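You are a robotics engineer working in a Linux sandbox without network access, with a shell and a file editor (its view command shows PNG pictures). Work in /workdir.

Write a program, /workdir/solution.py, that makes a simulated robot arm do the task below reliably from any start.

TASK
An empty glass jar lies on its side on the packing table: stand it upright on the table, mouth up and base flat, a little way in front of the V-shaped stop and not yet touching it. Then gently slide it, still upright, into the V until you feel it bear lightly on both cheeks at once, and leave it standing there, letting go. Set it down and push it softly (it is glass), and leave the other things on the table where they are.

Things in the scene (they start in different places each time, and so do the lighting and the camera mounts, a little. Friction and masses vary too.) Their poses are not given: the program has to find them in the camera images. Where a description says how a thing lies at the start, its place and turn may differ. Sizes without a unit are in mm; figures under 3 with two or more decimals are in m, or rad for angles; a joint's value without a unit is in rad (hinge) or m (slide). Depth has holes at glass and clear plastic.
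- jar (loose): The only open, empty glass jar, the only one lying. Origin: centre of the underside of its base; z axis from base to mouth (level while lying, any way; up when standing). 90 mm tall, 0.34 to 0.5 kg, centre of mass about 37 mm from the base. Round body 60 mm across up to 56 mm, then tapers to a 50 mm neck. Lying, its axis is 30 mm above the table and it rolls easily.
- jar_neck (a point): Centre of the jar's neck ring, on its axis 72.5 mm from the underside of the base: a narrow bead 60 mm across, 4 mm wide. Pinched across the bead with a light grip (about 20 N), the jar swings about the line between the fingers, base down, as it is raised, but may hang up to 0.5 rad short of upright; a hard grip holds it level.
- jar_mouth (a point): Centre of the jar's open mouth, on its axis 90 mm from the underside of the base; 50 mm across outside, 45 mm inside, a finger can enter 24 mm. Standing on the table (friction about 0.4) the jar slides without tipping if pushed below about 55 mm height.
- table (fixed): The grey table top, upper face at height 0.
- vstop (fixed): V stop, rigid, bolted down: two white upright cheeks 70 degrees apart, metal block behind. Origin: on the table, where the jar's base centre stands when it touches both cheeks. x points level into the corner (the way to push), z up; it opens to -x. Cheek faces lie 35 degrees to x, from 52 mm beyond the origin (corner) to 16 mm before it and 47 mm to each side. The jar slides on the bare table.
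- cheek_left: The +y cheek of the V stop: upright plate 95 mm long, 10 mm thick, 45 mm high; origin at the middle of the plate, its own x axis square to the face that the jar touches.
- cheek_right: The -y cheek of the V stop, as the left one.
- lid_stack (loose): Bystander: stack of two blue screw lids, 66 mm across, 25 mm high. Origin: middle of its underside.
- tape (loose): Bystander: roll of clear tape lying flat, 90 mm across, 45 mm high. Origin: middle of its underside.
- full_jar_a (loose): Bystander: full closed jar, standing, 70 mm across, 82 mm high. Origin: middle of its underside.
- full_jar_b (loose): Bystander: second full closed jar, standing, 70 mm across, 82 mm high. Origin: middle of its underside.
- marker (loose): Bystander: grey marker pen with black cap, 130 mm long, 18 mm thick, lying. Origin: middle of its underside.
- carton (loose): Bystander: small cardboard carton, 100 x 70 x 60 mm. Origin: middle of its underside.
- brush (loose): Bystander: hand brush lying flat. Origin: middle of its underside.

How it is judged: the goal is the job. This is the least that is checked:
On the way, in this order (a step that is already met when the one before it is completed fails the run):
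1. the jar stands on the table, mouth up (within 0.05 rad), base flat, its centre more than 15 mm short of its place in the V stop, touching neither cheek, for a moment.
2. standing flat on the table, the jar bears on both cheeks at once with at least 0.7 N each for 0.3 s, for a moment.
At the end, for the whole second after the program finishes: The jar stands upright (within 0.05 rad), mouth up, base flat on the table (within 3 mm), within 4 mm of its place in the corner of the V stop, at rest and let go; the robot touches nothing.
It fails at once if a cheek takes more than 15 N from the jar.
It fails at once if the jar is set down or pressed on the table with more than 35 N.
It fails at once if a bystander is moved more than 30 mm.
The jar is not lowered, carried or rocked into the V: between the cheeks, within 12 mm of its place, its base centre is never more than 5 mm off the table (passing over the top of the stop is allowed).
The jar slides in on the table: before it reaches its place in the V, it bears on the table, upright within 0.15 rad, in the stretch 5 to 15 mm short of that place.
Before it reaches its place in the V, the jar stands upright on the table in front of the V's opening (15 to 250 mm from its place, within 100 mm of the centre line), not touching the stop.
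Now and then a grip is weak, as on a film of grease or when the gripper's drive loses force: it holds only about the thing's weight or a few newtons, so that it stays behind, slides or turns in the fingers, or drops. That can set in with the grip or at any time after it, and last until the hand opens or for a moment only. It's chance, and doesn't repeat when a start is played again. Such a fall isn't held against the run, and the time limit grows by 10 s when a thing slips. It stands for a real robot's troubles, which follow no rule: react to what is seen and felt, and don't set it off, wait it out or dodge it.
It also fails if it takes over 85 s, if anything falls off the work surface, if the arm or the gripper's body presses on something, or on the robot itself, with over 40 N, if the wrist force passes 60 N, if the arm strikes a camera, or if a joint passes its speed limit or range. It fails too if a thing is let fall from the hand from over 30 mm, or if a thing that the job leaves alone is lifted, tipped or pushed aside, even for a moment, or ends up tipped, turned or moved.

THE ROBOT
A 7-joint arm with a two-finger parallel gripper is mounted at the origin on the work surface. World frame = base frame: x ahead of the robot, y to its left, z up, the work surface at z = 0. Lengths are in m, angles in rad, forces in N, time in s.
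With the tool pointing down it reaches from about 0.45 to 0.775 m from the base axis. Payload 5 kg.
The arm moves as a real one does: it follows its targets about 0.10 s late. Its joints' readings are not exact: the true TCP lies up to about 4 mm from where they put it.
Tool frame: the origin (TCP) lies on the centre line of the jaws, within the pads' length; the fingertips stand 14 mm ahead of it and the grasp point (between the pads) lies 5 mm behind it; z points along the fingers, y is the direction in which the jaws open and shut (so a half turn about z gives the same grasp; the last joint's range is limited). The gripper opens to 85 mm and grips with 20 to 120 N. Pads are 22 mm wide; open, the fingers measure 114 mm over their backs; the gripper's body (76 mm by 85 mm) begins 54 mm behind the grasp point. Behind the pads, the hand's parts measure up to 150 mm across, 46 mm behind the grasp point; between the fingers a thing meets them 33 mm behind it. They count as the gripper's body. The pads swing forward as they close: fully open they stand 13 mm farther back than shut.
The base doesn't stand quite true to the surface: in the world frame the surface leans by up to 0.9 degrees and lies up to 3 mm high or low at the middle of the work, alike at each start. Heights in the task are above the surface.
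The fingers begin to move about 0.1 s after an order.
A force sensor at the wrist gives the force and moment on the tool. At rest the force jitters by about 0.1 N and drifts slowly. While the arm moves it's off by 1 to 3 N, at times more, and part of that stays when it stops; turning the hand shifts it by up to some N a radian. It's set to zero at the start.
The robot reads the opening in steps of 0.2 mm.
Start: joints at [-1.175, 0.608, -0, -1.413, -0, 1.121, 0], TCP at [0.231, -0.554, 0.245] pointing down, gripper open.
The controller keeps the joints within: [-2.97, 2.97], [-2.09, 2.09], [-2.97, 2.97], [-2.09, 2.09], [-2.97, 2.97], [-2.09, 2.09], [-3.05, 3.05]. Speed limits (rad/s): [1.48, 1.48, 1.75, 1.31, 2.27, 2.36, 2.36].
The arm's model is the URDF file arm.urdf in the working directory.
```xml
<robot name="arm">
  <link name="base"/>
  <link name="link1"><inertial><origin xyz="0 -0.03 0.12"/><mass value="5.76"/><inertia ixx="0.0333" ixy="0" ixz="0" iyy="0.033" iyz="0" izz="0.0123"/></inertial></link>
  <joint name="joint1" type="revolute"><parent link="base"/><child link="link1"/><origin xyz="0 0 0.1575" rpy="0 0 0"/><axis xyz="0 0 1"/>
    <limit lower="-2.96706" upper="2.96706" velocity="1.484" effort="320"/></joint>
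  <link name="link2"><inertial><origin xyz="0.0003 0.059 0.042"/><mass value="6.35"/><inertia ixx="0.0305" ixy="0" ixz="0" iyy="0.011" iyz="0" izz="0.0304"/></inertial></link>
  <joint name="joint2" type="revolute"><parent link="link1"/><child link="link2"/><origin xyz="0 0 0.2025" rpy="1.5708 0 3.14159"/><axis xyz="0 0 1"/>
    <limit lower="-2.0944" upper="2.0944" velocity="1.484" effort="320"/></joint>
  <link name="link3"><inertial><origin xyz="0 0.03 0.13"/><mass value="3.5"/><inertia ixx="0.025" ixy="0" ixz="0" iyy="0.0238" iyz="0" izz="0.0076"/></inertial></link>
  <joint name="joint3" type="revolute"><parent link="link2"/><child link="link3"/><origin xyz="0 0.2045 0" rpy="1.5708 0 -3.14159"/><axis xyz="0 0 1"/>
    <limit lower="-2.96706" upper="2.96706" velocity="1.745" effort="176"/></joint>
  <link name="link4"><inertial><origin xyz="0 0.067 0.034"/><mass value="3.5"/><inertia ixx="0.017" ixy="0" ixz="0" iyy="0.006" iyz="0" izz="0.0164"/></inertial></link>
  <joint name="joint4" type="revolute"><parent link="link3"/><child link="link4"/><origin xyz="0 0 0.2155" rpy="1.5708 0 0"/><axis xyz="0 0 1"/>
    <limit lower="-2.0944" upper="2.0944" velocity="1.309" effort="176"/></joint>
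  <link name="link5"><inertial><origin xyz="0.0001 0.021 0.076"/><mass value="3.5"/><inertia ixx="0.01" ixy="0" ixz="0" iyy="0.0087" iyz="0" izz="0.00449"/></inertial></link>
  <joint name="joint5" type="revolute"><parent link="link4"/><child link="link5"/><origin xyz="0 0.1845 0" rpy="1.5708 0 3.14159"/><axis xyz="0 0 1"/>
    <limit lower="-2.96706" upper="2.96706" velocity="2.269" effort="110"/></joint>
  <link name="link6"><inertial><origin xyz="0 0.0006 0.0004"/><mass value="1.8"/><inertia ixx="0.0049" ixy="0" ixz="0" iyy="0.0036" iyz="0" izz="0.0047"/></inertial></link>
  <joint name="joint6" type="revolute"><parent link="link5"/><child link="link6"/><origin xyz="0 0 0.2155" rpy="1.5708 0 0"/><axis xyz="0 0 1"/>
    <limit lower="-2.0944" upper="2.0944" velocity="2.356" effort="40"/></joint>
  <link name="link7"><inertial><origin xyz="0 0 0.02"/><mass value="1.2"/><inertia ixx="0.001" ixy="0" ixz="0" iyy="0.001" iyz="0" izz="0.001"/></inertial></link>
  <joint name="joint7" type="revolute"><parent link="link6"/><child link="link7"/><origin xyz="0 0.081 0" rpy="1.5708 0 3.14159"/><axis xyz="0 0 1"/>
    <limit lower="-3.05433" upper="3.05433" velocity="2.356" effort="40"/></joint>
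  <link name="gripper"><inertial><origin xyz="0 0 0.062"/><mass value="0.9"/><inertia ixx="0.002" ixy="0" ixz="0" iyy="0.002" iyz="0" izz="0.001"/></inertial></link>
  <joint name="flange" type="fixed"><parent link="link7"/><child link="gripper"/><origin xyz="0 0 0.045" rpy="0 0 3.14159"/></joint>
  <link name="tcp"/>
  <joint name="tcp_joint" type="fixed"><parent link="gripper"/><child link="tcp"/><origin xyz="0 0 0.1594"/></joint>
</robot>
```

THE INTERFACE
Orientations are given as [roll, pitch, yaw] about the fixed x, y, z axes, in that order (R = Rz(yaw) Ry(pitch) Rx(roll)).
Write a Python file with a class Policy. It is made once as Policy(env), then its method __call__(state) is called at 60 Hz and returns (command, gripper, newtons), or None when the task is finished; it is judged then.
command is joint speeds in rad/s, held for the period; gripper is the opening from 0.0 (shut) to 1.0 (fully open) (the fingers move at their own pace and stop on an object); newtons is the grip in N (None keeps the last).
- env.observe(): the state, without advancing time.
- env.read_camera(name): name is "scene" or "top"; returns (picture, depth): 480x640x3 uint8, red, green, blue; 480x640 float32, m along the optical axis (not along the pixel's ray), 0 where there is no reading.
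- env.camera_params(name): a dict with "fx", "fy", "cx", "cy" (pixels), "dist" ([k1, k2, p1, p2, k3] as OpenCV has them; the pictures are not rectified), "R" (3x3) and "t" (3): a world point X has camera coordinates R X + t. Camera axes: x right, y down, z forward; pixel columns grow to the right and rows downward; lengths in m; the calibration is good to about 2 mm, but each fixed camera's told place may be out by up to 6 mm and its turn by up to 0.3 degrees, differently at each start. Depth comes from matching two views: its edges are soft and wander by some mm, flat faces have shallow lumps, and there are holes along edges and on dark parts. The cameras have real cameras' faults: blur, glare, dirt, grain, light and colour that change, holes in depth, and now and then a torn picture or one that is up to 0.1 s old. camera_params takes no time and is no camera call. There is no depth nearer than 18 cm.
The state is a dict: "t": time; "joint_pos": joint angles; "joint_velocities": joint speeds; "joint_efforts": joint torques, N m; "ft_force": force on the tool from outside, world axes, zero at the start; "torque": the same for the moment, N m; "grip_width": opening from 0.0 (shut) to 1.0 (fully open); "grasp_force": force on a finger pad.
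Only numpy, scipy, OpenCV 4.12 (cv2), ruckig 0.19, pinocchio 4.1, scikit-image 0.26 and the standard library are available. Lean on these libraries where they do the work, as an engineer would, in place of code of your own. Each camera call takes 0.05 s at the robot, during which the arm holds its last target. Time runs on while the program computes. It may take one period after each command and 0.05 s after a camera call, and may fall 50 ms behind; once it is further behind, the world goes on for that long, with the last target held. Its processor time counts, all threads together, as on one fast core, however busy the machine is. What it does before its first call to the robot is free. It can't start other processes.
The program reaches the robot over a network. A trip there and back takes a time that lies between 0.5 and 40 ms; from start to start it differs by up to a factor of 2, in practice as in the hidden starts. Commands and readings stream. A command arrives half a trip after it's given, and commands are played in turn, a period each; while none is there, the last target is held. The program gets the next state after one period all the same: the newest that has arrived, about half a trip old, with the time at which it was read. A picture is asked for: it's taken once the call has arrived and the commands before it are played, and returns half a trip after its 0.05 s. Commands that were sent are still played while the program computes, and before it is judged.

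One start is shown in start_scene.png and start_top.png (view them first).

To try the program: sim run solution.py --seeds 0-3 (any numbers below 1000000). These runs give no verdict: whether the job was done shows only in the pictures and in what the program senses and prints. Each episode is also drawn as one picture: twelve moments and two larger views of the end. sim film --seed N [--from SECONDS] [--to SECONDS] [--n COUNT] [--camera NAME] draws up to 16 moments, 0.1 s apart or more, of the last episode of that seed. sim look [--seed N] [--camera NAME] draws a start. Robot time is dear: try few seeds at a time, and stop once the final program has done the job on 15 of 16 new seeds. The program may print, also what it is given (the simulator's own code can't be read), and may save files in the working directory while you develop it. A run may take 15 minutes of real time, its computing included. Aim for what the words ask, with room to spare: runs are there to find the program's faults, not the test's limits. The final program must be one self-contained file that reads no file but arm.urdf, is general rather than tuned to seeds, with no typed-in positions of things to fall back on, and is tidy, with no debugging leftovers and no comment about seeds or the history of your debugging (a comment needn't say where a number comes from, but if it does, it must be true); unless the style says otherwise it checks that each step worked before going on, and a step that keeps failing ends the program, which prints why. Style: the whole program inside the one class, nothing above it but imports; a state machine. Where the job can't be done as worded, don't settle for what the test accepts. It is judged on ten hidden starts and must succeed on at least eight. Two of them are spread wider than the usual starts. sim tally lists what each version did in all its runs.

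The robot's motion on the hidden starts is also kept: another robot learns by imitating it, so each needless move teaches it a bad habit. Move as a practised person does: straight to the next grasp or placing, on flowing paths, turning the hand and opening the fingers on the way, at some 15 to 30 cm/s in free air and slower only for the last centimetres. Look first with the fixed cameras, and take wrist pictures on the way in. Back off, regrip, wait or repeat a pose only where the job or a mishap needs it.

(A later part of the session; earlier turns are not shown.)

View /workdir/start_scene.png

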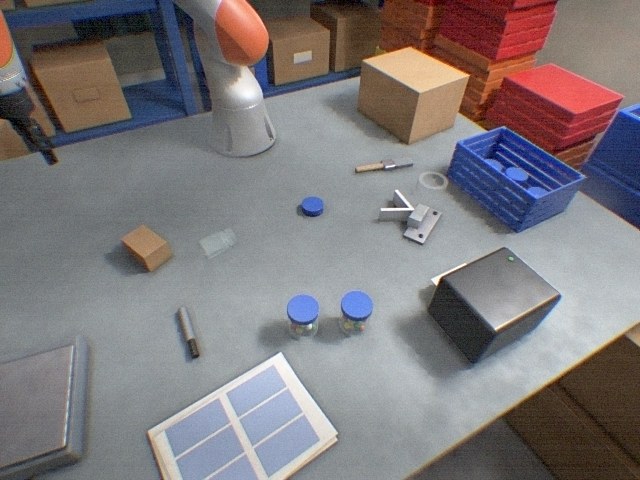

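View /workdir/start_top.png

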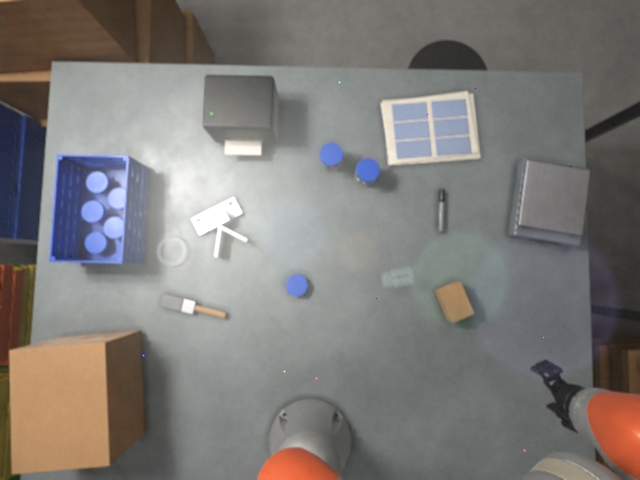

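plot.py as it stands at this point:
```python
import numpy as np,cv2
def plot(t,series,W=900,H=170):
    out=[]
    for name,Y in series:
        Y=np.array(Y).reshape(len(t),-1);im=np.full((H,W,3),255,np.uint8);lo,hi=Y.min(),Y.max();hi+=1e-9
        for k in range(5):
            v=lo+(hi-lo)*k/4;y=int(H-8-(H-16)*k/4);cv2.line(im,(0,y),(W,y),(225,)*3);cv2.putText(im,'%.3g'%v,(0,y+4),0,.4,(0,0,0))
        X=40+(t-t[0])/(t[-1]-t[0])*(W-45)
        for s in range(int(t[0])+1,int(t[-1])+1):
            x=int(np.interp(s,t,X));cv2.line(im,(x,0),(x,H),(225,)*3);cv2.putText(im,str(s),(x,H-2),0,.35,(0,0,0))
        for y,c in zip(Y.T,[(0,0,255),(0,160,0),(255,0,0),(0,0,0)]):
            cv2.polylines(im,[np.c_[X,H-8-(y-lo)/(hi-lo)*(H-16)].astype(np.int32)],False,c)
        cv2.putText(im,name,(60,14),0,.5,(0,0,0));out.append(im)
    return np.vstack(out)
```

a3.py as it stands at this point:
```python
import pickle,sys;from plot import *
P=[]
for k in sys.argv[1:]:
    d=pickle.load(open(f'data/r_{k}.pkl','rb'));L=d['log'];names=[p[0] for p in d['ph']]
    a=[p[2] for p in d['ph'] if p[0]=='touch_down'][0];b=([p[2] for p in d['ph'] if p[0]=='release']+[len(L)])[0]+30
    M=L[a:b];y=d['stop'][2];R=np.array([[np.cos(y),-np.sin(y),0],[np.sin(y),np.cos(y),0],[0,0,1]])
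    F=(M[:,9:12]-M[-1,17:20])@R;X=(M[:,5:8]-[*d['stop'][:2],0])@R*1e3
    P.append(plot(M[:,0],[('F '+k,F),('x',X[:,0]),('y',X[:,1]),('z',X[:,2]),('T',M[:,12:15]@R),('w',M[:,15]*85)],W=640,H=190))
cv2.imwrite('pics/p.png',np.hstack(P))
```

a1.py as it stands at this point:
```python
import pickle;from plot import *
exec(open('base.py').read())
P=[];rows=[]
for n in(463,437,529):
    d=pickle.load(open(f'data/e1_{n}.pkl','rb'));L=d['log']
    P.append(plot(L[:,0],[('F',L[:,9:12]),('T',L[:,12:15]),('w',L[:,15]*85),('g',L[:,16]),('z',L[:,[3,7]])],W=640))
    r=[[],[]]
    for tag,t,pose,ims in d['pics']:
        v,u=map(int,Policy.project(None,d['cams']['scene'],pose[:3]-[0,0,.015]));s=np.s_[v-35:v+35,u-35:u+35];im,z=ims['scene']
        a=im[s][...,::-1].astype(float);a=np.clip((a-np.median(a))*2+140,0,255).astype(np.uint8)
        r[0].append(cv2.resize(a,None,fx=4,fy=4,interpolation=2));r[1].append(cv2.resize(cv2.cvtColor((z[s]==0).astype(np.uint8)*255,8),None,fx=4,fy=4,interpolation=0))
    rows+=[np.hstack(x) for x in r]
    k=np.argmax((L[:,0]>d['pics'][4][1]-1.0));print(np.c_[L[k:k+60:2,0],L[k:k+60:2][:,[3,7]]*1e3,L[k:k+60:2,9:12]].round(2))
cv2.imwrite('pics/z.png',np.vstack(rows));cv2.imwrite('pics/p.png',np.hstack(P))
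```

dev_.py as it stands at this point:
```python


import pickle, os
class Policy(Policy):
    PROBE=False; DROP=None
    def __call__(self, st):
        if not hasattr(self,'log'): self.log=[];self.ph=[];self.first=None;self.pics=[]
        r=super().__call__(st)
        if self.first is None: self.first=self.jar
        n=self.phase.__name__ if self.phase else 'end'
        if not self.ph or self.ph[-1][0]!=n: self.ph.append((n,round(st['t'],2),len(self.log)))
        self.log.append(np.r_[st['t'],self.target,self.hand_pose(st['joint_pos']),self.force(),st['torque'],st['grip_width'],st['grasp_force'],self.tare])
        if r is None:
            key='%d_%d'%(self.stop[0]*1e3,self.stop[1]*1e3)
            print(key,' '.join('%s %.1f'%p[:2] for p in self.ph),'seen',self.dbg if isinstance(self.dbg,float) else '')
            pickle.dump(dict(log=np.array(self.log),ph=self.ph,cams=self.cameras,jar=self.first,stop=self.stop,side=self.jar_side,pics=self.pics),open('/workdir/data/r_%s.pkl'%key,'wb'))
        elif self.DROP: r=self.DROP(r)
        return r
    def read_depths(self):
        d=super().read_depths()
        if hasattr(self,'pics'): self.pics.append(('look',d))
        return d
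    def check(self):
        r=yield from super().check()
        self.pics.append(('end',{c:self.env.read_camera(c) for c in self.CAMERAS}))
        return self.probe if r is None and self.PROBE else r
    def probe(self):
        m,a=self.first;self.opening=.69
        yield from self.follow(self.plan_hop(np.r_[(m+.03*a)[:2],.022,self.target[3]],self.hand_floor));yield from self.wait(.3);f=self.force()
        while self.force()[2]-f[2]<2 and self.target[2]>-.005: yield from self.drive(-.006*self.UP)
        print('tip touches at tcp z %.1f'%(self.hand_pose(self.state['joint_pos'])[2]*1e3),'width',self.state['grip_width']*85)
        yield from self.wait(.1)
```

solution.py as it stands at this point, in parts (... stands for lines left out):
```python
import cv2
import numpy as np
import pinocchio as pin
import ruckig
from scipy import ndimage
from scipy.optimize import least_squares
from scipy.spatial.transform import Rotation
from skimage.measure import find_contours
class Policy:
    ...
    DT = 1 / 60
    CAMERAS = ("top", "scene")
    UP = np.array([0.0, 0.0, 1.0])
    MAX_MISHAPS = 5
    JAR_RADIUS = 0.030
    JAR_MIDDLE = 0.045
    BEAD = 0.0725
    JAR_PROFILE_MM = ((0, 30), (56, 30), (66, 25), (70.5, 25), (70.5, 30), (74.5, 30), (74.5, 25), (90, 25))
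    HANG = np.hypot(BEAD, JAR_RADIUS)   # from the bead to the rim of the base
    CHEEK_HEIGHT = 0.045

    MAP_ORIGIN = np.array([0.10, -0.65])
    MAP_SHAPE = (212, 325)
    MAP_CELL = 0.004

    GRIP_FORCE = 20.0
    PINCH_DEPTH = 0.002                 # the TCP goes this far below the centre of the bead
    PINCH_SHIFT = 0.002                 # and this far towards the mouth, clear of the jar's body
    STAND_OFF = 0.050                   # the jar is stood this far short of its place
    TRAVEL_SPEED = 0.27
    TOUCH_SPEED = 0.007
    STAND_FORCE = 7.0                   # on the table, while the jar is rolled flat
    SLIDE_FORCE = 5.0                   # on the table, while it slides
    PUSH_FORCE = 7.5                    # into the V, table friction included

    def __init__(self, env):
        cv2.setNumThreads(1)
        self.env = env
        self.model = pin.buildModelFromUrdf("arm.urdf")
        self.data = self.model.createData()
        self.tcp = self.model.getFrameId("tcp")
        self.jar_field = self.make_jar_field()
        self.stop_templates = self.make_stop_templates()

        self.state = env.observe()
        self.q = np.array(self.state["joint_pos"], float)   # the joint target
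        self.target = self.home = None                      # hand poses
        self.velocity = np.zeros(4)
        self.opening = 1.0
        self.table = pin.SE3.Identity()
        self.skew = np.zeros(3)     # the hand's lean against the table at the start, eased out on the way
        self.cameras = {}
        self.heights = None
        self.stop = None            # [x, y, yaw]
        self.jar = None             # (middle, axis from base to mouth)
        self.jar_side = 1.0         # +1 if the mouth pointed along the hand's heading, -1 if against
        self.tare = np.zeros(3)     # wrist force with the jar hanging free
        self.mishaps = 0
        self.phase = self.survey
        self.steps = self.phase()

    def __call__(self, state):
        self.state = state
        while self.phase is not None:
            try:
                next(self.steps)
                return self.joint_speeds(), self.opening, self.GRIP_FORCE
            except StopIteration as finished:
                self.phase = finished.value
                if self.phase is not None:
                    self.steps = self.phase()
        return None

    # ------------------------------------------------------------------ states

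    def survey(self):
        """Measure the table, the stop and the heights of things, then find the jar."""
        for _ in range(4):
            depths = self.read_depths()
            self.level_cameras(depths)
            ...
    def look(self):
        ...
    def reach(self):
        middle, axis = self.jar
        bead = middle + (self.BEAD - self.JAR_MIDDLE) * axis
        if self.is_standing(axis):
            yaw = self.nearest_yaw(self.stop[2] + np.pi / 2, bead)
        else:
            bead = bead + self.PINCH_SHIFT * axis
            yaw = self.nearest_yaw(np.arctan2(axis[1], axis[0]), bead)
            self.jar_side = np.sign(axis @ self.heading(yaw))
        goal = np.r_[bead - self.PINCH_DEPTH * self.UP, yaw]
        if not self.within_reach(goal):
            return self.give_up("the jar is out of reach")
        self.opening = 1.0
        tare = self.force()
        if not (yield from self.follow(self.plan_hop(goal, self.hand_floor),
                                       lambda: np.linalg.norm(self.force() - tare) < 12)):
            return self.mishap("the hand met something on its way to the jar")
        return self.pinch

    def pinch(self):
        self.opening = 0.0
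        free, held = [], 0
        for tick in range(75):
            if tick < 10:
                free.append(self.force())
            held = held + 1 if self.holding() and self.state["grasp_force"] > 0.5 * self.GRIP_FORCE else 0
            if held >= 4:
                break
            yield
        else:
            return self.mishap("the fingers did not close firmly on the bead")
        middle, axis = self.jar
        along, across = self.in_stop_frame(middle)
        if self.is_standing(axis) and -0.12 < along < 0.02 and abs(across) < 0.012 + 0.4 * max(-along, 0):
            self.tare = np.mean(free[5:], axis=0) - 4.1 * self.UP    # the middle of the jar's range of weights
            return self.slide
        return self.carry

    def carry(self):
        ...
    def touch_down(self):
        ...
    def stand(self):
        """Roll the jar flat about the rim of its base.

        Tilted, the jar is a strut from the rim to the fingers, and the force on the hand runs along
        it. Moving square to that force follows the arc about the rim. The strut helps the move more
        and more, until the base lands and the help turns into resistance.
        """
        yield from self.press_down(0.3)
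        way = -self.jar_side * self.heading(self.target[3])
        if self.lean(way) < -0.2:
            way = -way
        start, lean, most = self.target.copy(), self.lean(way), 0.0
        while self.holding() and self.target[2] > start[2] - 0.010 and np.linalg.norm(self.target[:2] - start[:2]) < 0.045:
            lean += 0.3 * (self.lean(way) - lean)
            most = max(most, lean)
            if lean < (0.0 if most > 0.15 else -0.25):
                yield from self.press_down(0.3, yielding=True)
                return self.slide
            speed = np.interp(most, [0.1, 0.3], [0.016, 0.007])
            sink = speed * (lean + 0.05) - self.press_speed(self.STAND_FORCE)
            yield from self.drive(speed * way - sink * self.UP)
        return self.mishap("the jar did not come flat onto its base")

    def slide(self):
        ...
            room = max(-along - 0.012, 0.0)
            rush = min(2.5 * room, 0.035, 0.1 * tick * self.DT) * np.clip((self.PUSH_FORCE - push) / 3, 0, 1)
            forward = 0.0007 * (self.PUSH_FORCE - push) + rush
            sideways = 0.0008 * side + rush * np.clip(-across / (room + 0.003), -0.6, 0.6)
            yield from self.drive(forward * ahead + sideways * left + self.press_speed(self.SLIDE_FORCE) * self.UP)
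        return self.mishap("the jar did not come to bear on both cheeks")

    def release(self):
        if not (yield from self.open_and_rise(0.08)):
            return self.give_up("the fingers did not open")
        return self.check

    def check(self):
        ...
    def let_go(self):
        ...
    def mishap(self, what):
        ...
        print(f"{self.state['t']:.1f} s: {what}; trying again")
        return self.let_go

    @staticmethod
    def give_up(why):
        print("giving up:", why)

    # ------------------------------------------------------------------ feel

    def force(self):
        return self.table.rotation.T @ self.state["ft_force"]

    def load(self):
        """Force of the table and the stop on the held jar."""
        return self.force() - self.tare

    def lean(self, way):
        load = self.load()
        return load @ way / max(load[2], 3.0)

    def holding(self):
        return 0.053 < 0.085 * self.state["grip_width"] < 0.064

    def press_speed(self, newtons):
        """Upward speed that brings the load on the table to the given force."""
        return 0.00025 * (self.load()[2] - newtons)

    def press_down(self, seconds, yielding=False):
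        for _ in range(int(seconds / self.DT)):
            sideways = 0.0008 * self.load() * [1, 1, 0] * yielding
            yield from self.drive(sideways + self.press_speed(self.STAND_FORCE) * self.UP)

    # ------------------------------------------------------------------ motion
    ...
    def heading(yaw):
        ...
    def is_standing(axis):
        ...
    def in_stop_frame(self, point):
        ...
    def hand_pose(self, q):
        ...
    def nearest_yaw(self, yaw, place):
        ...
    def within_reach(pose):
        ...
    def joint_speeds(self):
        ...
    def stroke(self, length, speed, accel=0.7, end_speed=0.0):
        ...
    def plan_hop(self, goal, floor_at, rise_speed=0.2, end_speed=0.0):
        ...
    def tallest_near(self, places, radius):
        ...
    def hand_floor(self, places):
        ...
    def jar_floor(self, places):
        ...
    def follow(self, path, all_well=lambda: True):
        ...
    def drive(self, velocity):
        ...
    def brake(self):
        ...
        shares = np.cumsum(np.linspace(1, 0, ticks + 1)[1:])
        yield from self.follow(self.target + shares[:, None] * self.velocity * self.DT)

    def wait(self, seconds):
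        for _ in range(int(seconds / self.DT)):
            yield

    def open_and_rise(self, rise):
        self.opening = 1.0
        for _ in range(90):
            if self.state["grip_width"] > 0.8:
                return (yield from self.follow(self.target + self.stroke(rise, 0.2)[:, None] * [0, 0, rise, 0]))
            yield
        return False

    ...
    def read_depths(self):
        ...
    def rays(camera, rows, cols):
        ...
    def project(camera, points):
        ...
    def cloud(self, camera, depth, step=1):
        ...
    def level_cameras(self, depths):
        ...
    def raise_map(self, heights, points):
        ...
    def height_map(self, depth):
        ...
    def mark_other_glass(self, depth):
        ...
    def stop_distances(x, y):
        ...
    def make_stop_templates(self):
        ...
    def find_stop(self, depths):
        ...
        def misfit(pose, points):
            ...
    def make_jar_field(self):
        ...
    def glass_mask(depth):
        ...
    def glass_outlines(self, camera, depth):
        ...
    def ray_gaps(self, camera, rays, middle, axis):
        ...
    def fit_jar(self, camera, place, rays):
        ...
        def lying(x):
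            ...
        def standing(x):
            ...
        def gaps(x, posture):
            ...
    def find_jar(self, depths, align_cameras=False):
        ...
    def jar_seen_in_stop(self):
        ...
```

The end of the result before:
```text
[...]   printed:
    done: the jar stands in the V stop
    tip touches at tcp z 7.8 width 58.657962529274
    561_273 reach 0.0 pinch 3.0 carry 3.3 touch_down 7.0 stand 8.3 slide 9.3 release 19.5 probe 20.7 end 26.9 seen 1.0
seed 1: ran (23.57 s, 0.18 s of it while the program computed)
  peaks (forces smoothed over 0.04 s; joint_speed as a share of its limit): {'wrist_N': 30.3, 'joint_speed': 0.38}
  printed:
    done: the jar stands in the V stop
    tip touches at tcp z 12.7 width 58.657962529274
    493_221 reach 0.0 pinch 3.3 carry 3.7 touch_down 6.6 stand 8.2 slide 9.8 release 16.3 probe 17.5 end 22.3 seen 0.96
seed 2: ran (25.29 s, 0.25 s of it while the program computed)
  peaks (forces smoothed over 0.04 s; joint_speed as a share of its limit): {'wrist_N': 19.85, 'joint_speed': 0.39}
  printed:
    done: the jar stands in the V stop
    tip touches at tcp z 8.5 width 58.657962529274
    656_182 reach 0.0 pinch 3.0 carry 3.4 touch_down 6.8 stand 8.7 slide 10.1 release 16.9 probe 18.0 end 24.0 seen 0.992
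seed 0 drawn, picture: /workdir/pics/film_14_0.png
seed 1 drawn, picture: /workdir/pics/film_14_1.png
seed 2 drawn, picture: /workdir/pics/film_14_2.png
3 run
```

```bash
cd /workdir; python3 a3.py 561_273 493_221 656_182
```

View /workdir/pics/p.png

View /workdir/pics/film_14_1.png

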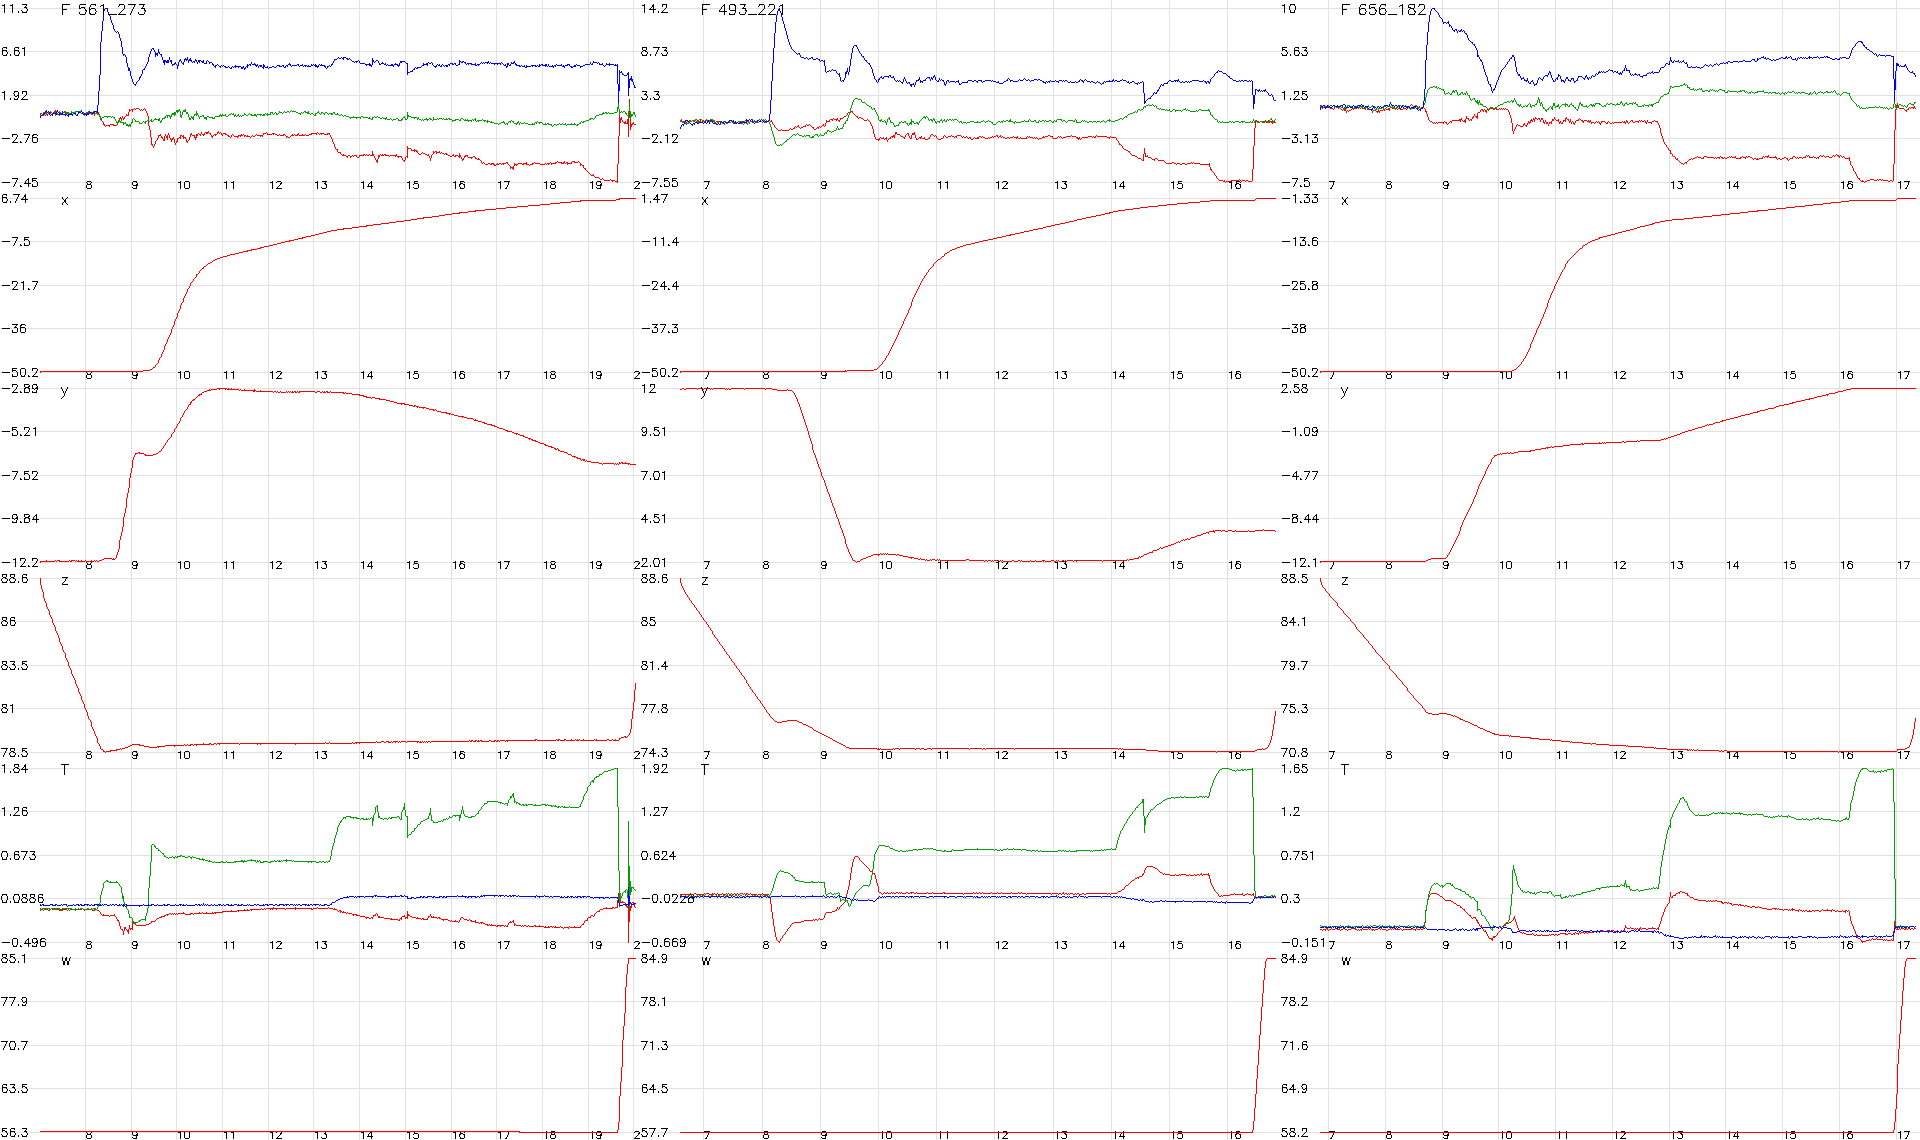

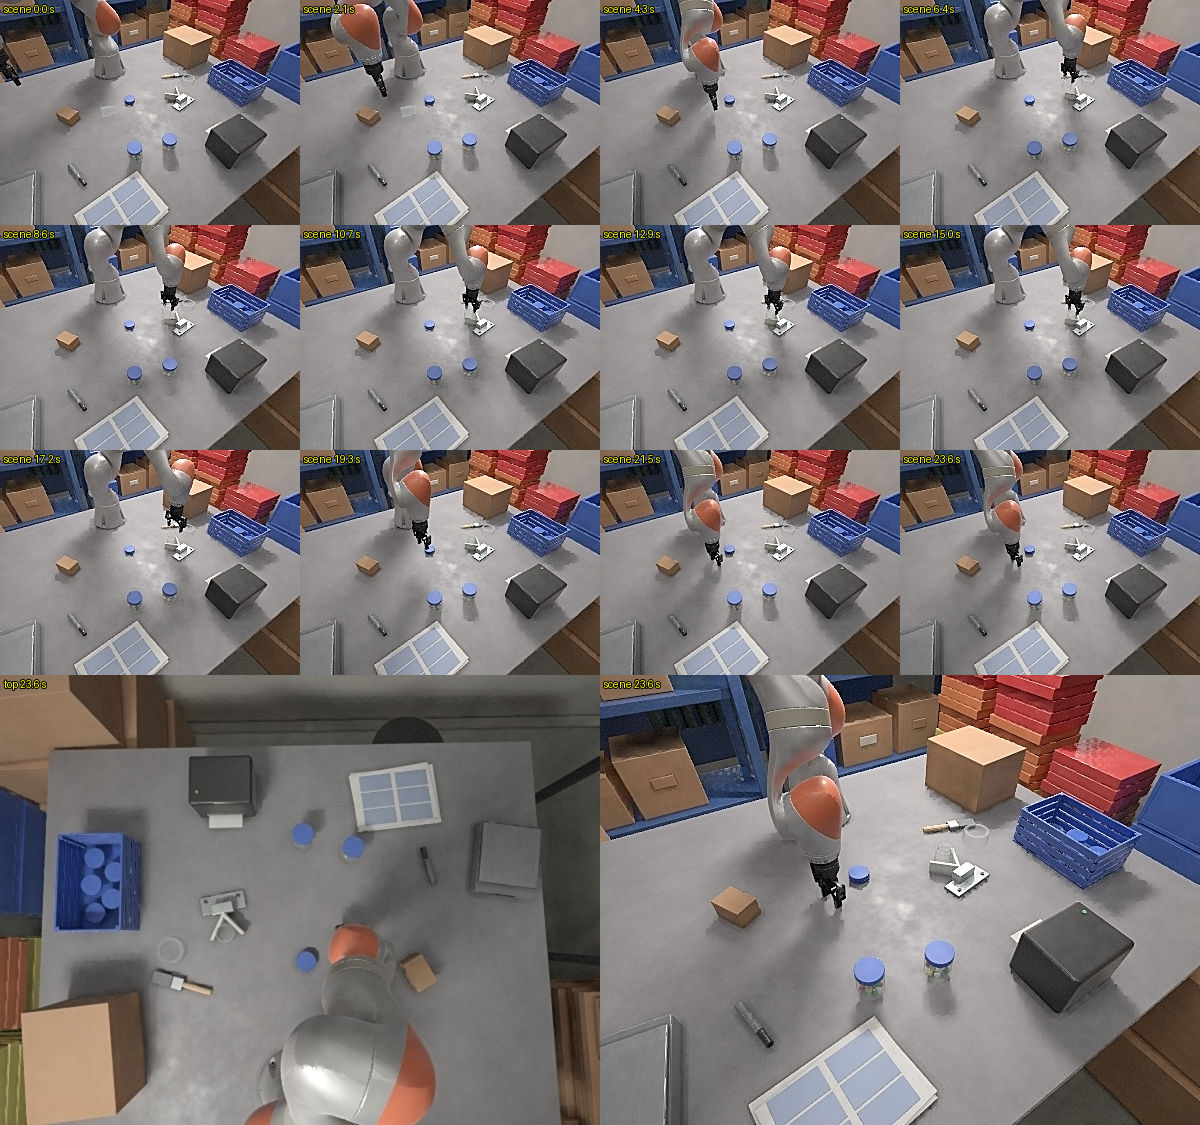

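```bash
cd /workdir; cat > e2_.py <<'E'
class Policy(Policy):
    def carry(self):
        t=self.target.copy();yield from self.follow(t+self.stroke(.1,.12)[:,None]*[0,0,.1,0])
        for a in (0,np.pi/2):
            pl=np.array([.70,-.215,.34]);yaw=self.nearest_yaw(-.3+a,pl)
            yield from self.follow(self.plan_hop(np.r_[pl,yaw],self.jar_floor));yield from self.wait(.3)
            self.pics.append(('close',self.target.copy(),[self.env.read_camera('scene') for _ in range(4)]))
            print(self.state['grip_width']*85,self.jar_side*self.heading(yaw))
        self.stop=self.stop+[1,0,0]
E
cat solution.py dev_.py e2_.py > dev.py; sim run dev.py --seeds 0-2 | grep -v drawn
cat > a4.py <<'E'
import pickle,glob
exec(open('solution.py').read())
rows=[]
for k in('1561_273','1493_221','1656_182'):
    d=pickle.load(open(f'data/r_{k}.pkl','rb'));r=[]
    for p in d['pics']:
        if p[0]!='close':continue
        cam=d['cams']['scene'];v,u=map(int,Policy.project(cam,p[1][:3]-[0,0,.02]));s=np.s_[v-50:v+50,u-50:u+50]
        a=np.mean([f[0][s] for f in p[2]],0)[...,::-1];a=(np.clip(a/np.percentile(a,99),0,1)**.7*255).astype(np.uint8)
        b=cv2.cvtColor((np.mean([f[1][s]==0 for f in p[2]],0)*255).astype(np.uint8),8)
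        for im in(a,b):
            im=cv2.resize(im,None,fx=5,fy=5,interpolation=2)
            vv,uu=Policy.project(cam,p[1][:3]+np.array([[0,0,.02],[0,0,-.07]]));cv2.polylines(im,[(np.c_[uu-u+50.5,vv-v+50.5]*5).astype(np.int32)],False,(0,0,255));r.append(im)
    rows.append(np.hstack(r))
cv2.imwrite('pics/z.png',np.vstack(rows))
E
python3 a4.py
```

View /workdir/pics/z.png

```text
seed 0: ran (10.62 s, 0.14 s of it while the program computed)
  peaks (forces smoothed over 0.04 s; joint_speed as a share of its limit): {'wrist_N': 6.57, 'joint_speed': 0.8}
  printed:
    56.4563231850117 [ 0.95533649 -0.29552021  0.        ]
    56.4563231850117 [-0.29552021 -0.95533649  0.        ]
    1561_273 reach 0.0 pinch 2.9 carry 3.3 end 9.1 seen 
seed 1: ran (11.07 s, 0.24 s of it while the program computed)
  peaks (forces smoothed over 0.04 s; joint_speed as a share of its limit): {'wrist_N': 7.28, 'joint_speed': 0.8}
  printed:
    57.71440281030445 [-0.95533649  0.29552021 -0.        ]
    57.71440281030445 [ 0.29552021  0.95533649 -0.        ]
    1493_221 reach 0.0 pinch 3.4 carry 3.7 end 9.5 seen 
seed 2: ran (10.76 s, 0.28 s of it while the program computed)
  peaks (forces smoothed over 0.04 s; joint_speed as a share of its limit): {'wrist_N': 6.5, 'joint_speed': 0.75}
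  printed:
    58.02892271662763 [-0.95533649  0.29552021 -0.        ]
    58.02892271662763 [ 0.29552021  0.95533649 -0.        ]
    1656_182 reach 0.0 pinch 3.0 carry 3.4 end 9.2 seen 
3 run
```

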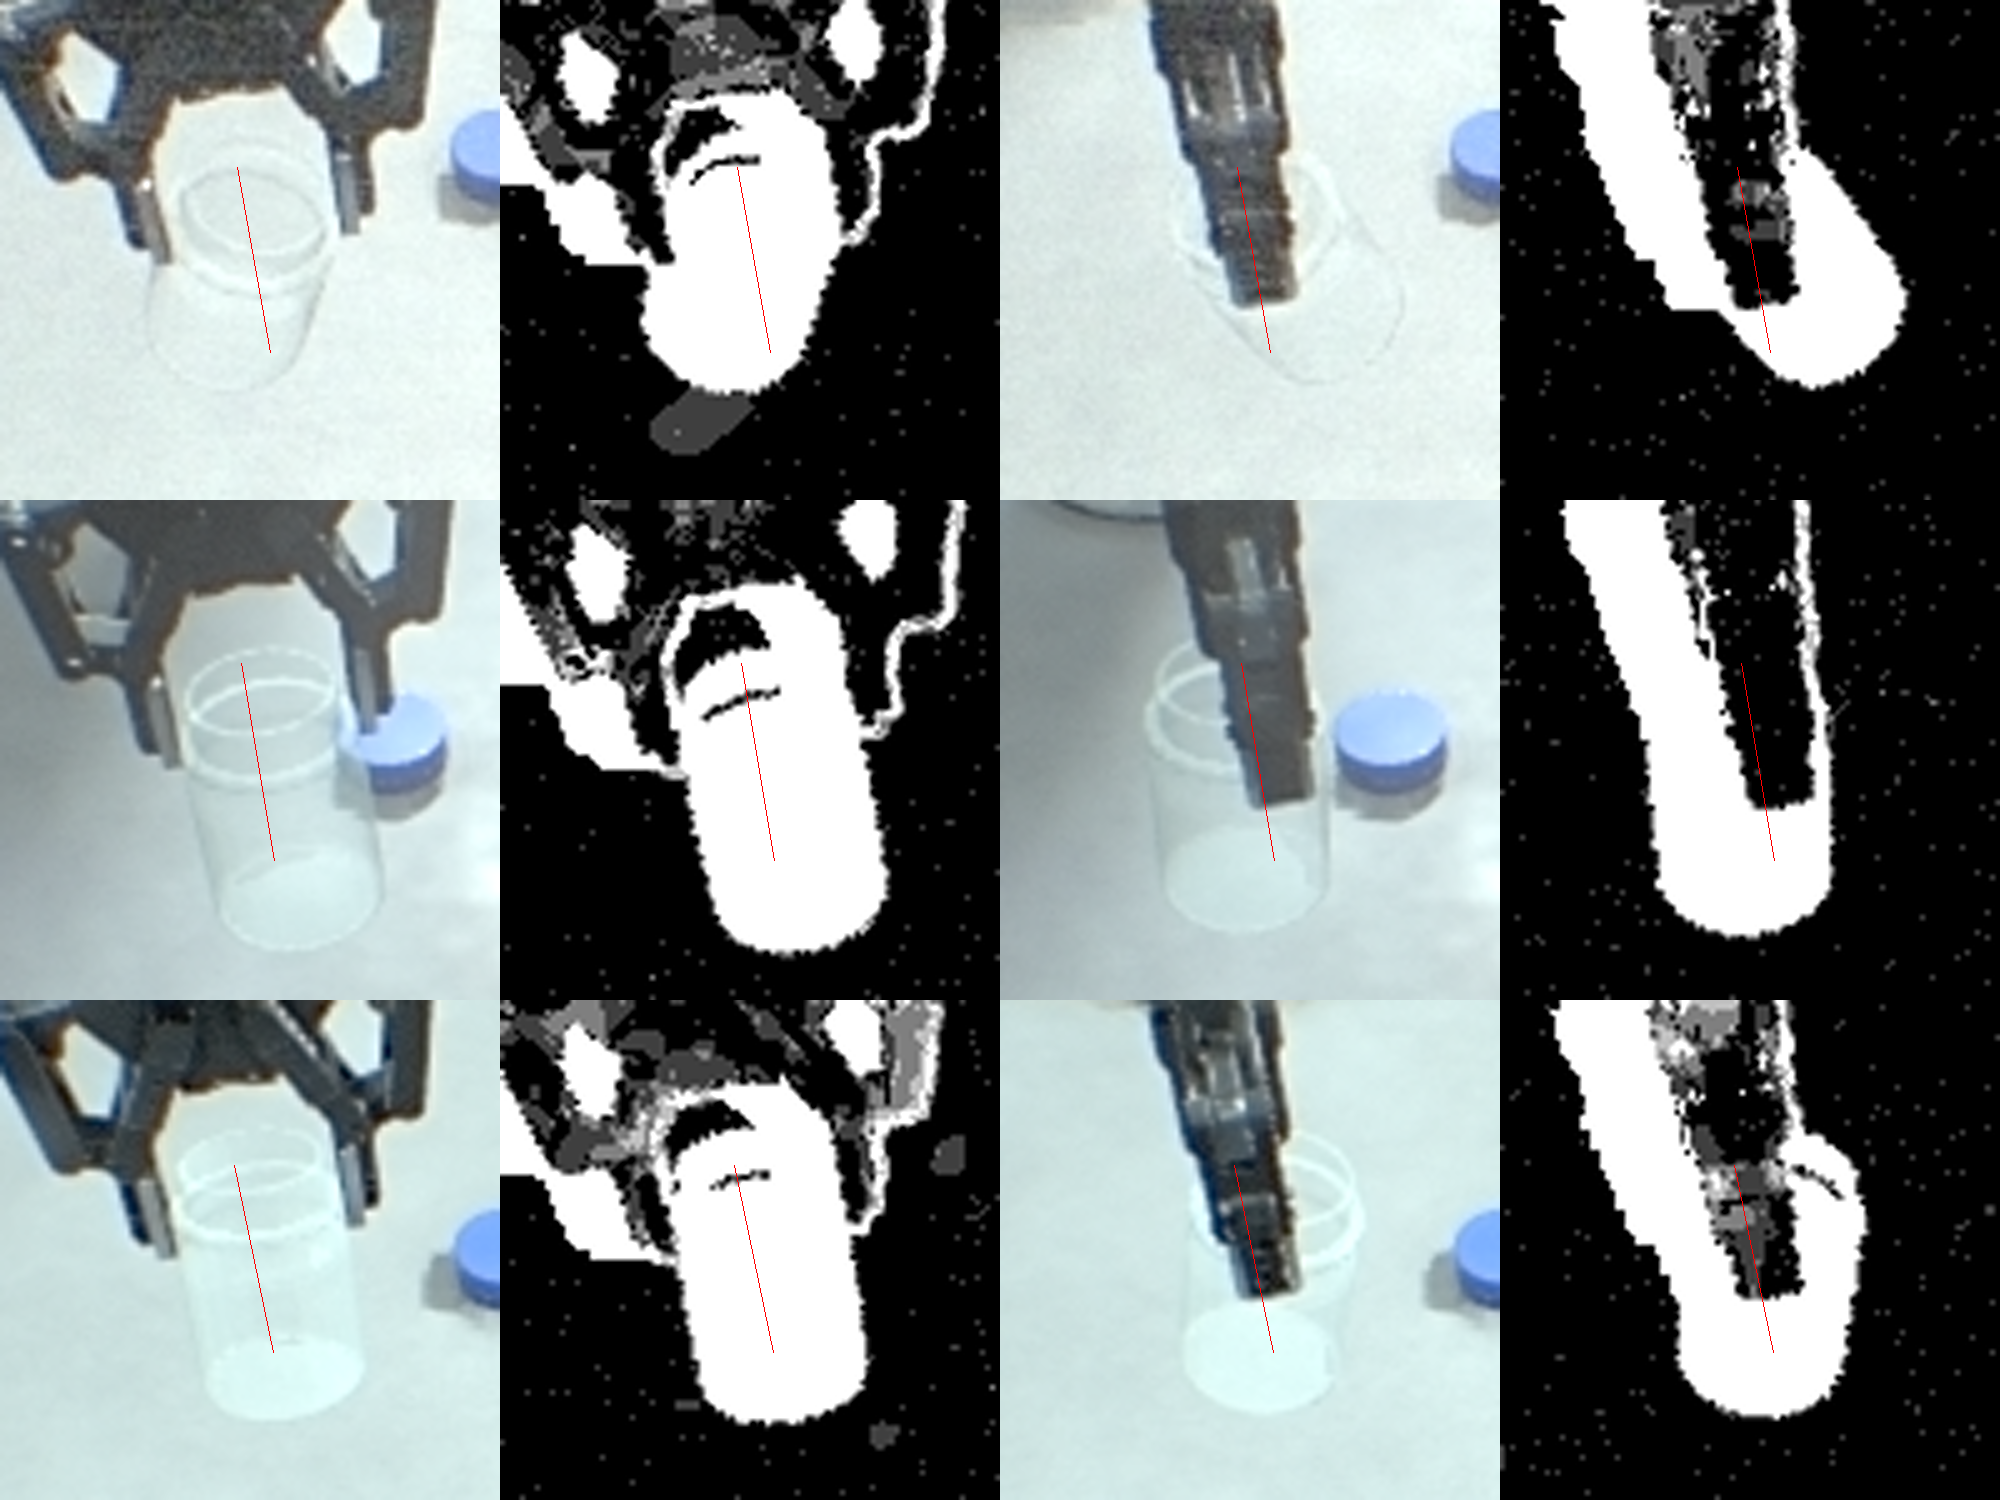

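```bash
cd /workdir; cat > a5.py <<'E'
import pickle,sys;from plot import *
np.set_printoptions(precision=2,suppress=True,linewidth=200)
P=[]
for k in sys.argv[1:]:
    d=pickle.load(open(f'data/r_{k}.pkl','rb'));L=d['log']
    a=[p[2] for p in d['ph'] if p[0]=='pinch'][0];b=[p[2] for p in d['ph'] if p[0]=='carry'][0]
    M=L[a-10:b+80];x=d['jar'][1];R=np.c_[x,np.cross([0,0,1],x),[0,0,1]]
    P.append(plot(M[:,0],[('F '+k,M[:,9:12]@R),('T',M[:,12:15]@R),('w',M[:,15]*85),('g',np.minimum(M[:,16],25)),('n',(M[:,5:8]-L[a,1:4])@R[:,1]*1e3)],W=640,H=200))
cv2.imwrite('pics/p.png',np.hstack(P))
E
python3 a5.py 561_273 493_221 656_182
```

View /workdir/pics/p.png

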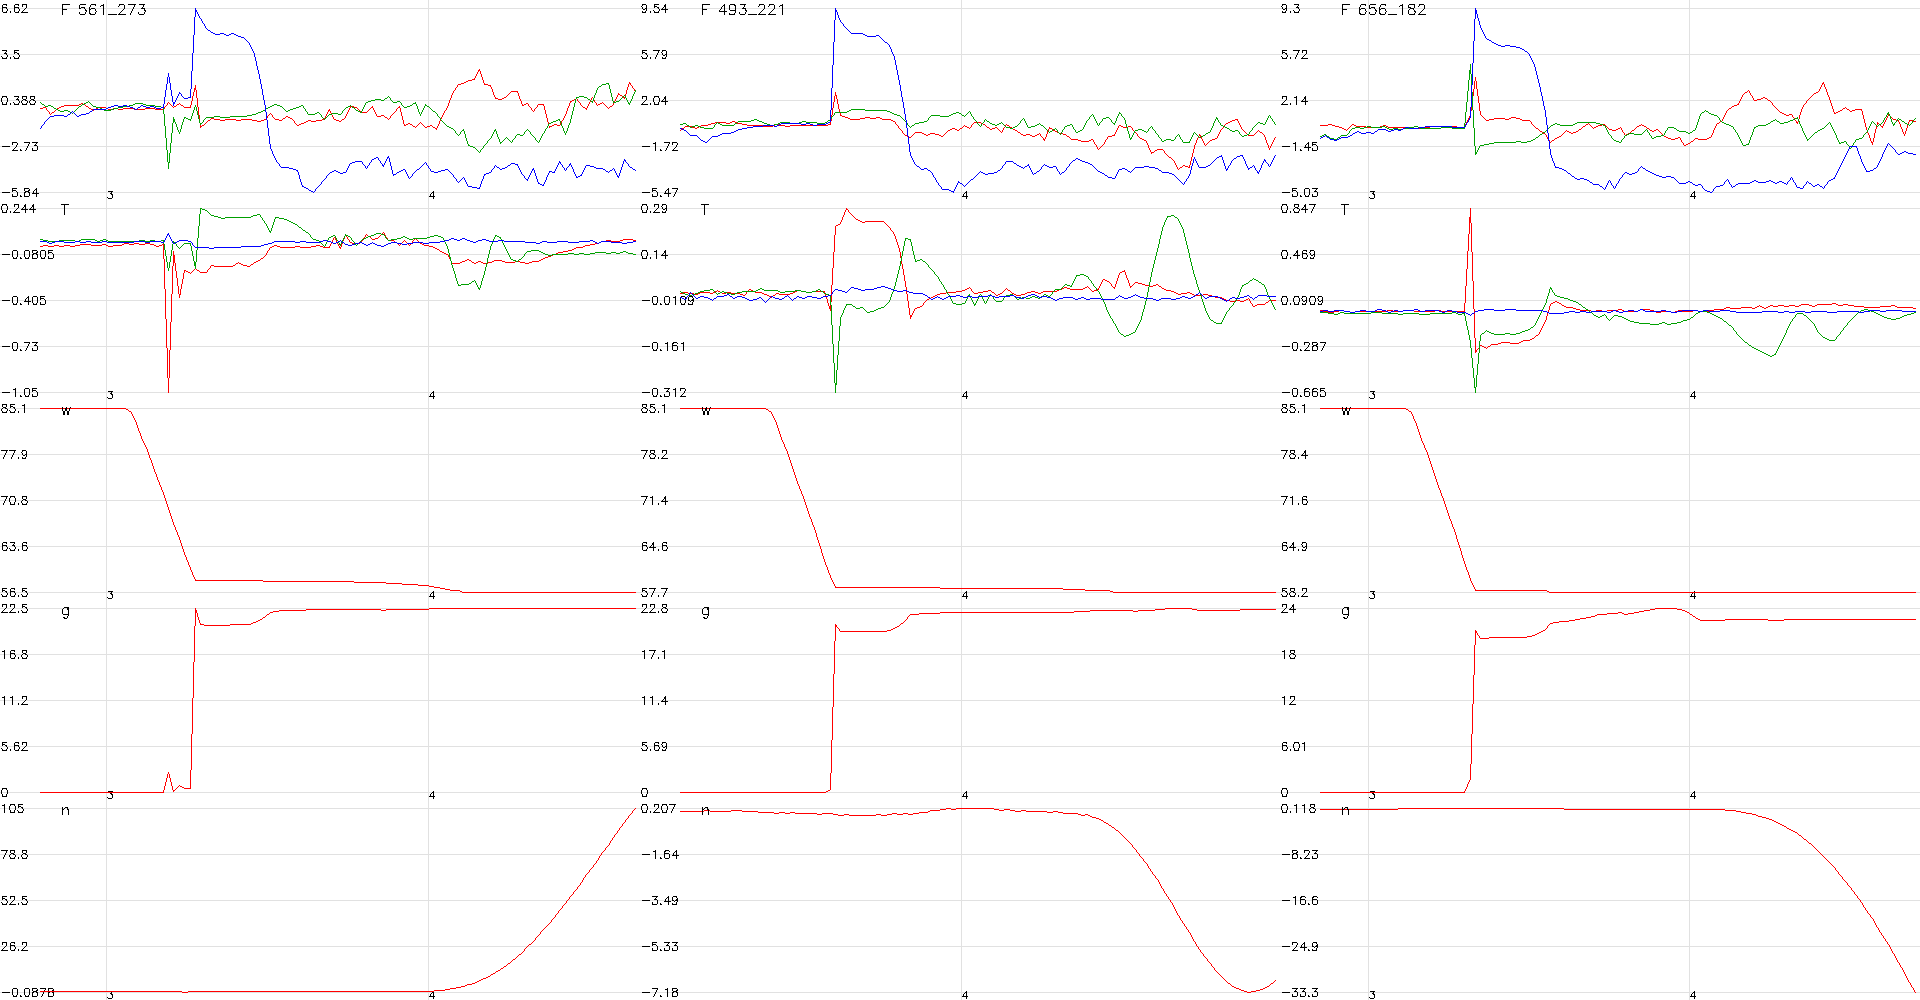

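```bash
cd /workdir; python3 - <<'E'
s=open('solution.py').read()
def sub(a,b,new):
    global s
    i=s.index(a);j=s.index(b,i);s=s[:i]+new+s[j:]
def rep(a,b):
    global s
    assert s.count(a)==1,a
    s=s.replace(a,b)
sub("    def pinch(self):","    def carry(self):",'''    def pinch(self):
        if not (yield from self.close_centred(self.SWING_GRIP)):
            return self.mishap("the fingers did not close firmly on the bead")
        return self.carry

''')
rep("""        return self.pinch
""","""        along, across = self.in_stop_frame(middle)
        if self.is_standing(axis) and -0.12 < along < 0.02 and abs(across) < 0.012 + 0.4 * max(-along, 0):
            return self.take_hold
        return self.pinch
""")
sub("        yield from self.press_down(0.3)\n","    def release(self):",'''        for _ in range(12):
            yield from self.drive(self.press_speed(self.STAND_FORCE) * self.UP)
        way = -self.jar_side * self.heading(self.target[3])
        if self.load() @ way < -0.2 * self.load()[2] - 0.5:     # the jar swung past upright
            way = -way
        start, load, steepest = self.target.copy(), self.load(), 0.0
        while self.holding() and self.target[2] > start[2] - 0.010:
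            load += 0.4 * (self.load() - load)
            slope = (load @ way + self.PIVOT_DRAG) / max(load[2], 5.0)
            steepest = max(steepest, slope)
            landed = load[2] > 5 and slope < (0.05 if steepest > 0.25 else -0.22)
            if landed or np.linalg.norm(self.target[:2] - start[:2]) > 0.038:
                return self.settle
            speed = np.interp(steepest, [0.15, 0.35], [0.018, 0.008])
            yield from self.drive(speed * way + (self.press_speed(self.STAND_FORCE) - speed * slope) * self.UP)
        return self.mishap("the jar slipped while it was set down")

    def settle(self):
        """Loosen the fingers, so that the jar stands by itself and is flat for certain."""
        self.opening = 0.071
        if not (yield from self.wait_for(lambda: self.width() > 0.068)):
            return self.give_up("the fingers did not open")
        yield from self.wait(0.15)
        return self.take_hold

    def take_hold(self):
        if not (yield from self.close_centred(self.PUSH_GRIP)):
            return self.mishap("the fingers did not close firmly on the standing jar")
        return self.slide

    def slide(self):
        """Push the jar along the table into the V, giving way sideways to whichever cheek it meets."""
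        ahead, left = self.heading(self.stop[2]), self.heading(self.stop[2] + np.pi / 2)
        height, seated = self.target[2], []
        for tick in range(int(12 / self.DT)):
            along, across = self.in_stop_frame(self.target)
            push, side, press = -self.load() @ ahead, self.load() @ left, self.load()[2]
            if not self.holding() or abs(self.target[2] - height) > 0.004:
                return self.mishap("the jar slipped while it was pushed")
            if along > 0.015 or abs(across) > 0.06 or push > 2 * self.PUSH_FORCE:
                return self.mishap("the jar did not meet the stop as expected")

            # One cheek alone would push the hand sideways, and the hand would still be moving.
            bearing = push > self.PUSH_FORCE - 1.5 and abs(side) < 1.0 and press > -1.5 and along > -0.012
            seated = seated + [self.target[:2]] if bearing else []
            if len(seated) > 36 and np.linalg.norm(seated[-1] - seated[-36]) < 0.0005:
                return self.release

            room = max(-along - 0.012, 0.0)
            rush = min(3 * room, 0.04, 0.15 * tick * self.DT) * np.clip((self.PUSH_FORCE - push) / 3, 0, 1)
            forward = 0.0012 * (self.PUSH_FORCE - push) + rush
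            sideways = 0.0013 * side + rush * np.clip(-across / (room + 0.003), -0.6, 0.6)
            yield from self.drive(forward * ahead + sideways * left + self.press_speed(self.SLIDE_FORCE) * self.UP)
        return self.mishap("the jar did not come to bear on both cheeks")

''')
sub("    def lean(self, way):","    def press_speed",'''    def width(self):
        return self.FULL_OPENING * self.state["grip_width"]

    def holding(self):
        return 0.053 < self.width() < 0.064

''')
sub("    def press_down(","    # ---------",'''    def close_centred(self, newtons):
        """Close slowly on the bead and tare the wrist; True if the grip is firm.

        A finger that arrives first would knock the jar askew, so the hand steps towards it. Its
        light touch shows in the wrist moment, and the opening then tells how far off the jar is.
        """
        jaws = self.heading(self.target[3] + np.pi / 2)
        self.newtons = newtons
        forces, moments, centred, firm = [], [], False, 0
        for _ in range(150):
            self.opening = max(self.opening - self.CLOSING_SPEED * self.DT, 0.0)
            if not centred:
                forces.append(self.force())
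                moments.append(np.cross(self.UP, self.state["torque"]) @ jaws)
                touch = moments[-1] - np.median(moments[-10:])
                if len(moments) > 6 and (abs(touch) > 0.05 or self.width() < 2 * self.JAR_RADIUS + 0.002):
                    centred = True
                    self.tare = np.median(forces[-12:-1], axis=0)
                    off = self.width() / 2 - self.JAR_RADIUS
                    self.dbg = print('off %.1f touch %.2f' % (off * 1e3, touch))
                    if off > 0.001:
                        yield from self.shift(np.sign(touch) * off * jaws)
            if self.opening < 2 * self.JAR_RADIUS - 0.002:
                self.opening = 0.0
            firm = firm + 1 if self.holding() and self.state["grasp_force"] > 0.5 * newtons else 0
            if firm >= 4:
                return True
            yield
        return False

''')
sub("    def open_and_rise","    # ---------",'''    def wait_for(self, condition):
        for _ in range(90):
            if condition():
                return True
            yield
        return False

    def shift(self, offset):
        yield from self.follow(self.target + self.stroke(np.linalg.norm(offset), 0.2)[:, None] * np.r_[offset, 0])

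    def open_and_rise(self, rise):
        self.opening = self.FULL_OPENING
        opened = yield from self.wait_for(lambda: self.width() > 0.068)
        if opened:
            yield from self.shift(rise * self.UP)
        return opened

''')
rep("    GRIP_FORCE = 20.0\n","""    FULL_OPENING = 0.085
    CLOSING_SPEED = 0.03
    SWING_GRIP = 20.0
    PUSH_GRIP = 40.0
    PIVOT_DRAG = 0.6                    # sideways force that turns the jar in the light grip
""")
rep("STAND_FORCE = 7.0 ","STAND_FORCE = 8.0 ")
rep("SLIDE_FORCE = 5.0                   # on the table, while it slides","SLIDE_FORCE = 1.0                   # on top of its own weight, while it slides")
rep("self.opening, self.GRIP_FORCE","self.opening / self.FULL_OPENING, self.newtons")
rep("        self.opening = 1.0\n        self.table","        self.opening, self.newtons = self.FULL_OPENING, self.SWING_GRIP\n        self.table")
rep("        self.opening = 1.0\n        tare","        self.opening = 0.080\n        tare")
rep("# wrist force with the jar hanging free","# wrist force just before a contact")
open('solution.py','w').write(s)
E
sed -i 's/self.opening=.69/self.opening=.0585/' dev_.py
cat solution.py dev_.py > dev.py; sim run dev.py --seeds 0-3 | grep -v drawn
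```

```text
seed 0: ran (19.34 s, 0.23 s of it while the program computed)
  peaks (forces smoothed over 0.04 s; joint_speed as a share of its limit): {'wrist_N': 17.49, 'joint_speed': 0.4}
  printed:
    off 5.2 touch -0.12
    off 2.5 touch -0.25
    done: the jar stands in the V stop
    561_273 reach 0.0 pinch 3.0 carry 4.3 touch_down 8.0 stand 9.6 settle 10.8 take_hold 11.2 slide 12.1 release 16.7 end 17.9 seen 0.984
seed 1: ran (18.31 s, 0.25 s of it while the program computed)
  peaks (forces smoothed over 0.04 s; joint_speed as a share of its limit): {'wrist_N': 20.5, 'joint_speed': 0.38}
  printed:
    off 1.0 touch -0.00
    off 1.0 touch -0.00
    done: the jar stands in the V stop
    493_221 reach 0.0 pinch 3.4 carry 4.2 touch_down 7.2 stand 8.7 settle 9.9 take_hold 10.2 slide 10.8 release 15.7 end 16.8 seen 0.952
seed 2: ran (18.47 s, 0.15 s of it while the program computed)
  peaks (forces smoothed over 0.04 s; joint_speed as a share of its limit): {'wrist_N': 15.33, 'joint_speed': 0.39}
  printed:
    off 1.0 touch -0.00
    off 1.0 touch 0.00
    done: the jar stands in the V stop
    656_182 reach 0.0 pinch 2.9 carry 3.8 touch_down 7.3 stand 8.8 settle 10.2 take_hold 10.6 slide 11.2 release 15.8 end 17.0 seen 0.984
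seed 3: ran (17.84 s, 0.24 s of it while the program computed)
  peaks (forces smoothed over 0.04 s; joint_speed as a share of its limit): {'wrist_N': 17.81, 'joint_speed': 0.35}
  printed:
    off 2.5 touch -0.18
    off 1.0 touch 0.01
    done: the jar stands in the V stop
    620_112 reach 0.0 pinch 3.2 carry 4.4 touch_down 7.3 stand 8.8 settle 10.0 take_hold 10.3 slide 10.9 release 15.2 end 16.4 seen 0.984
4 run
```

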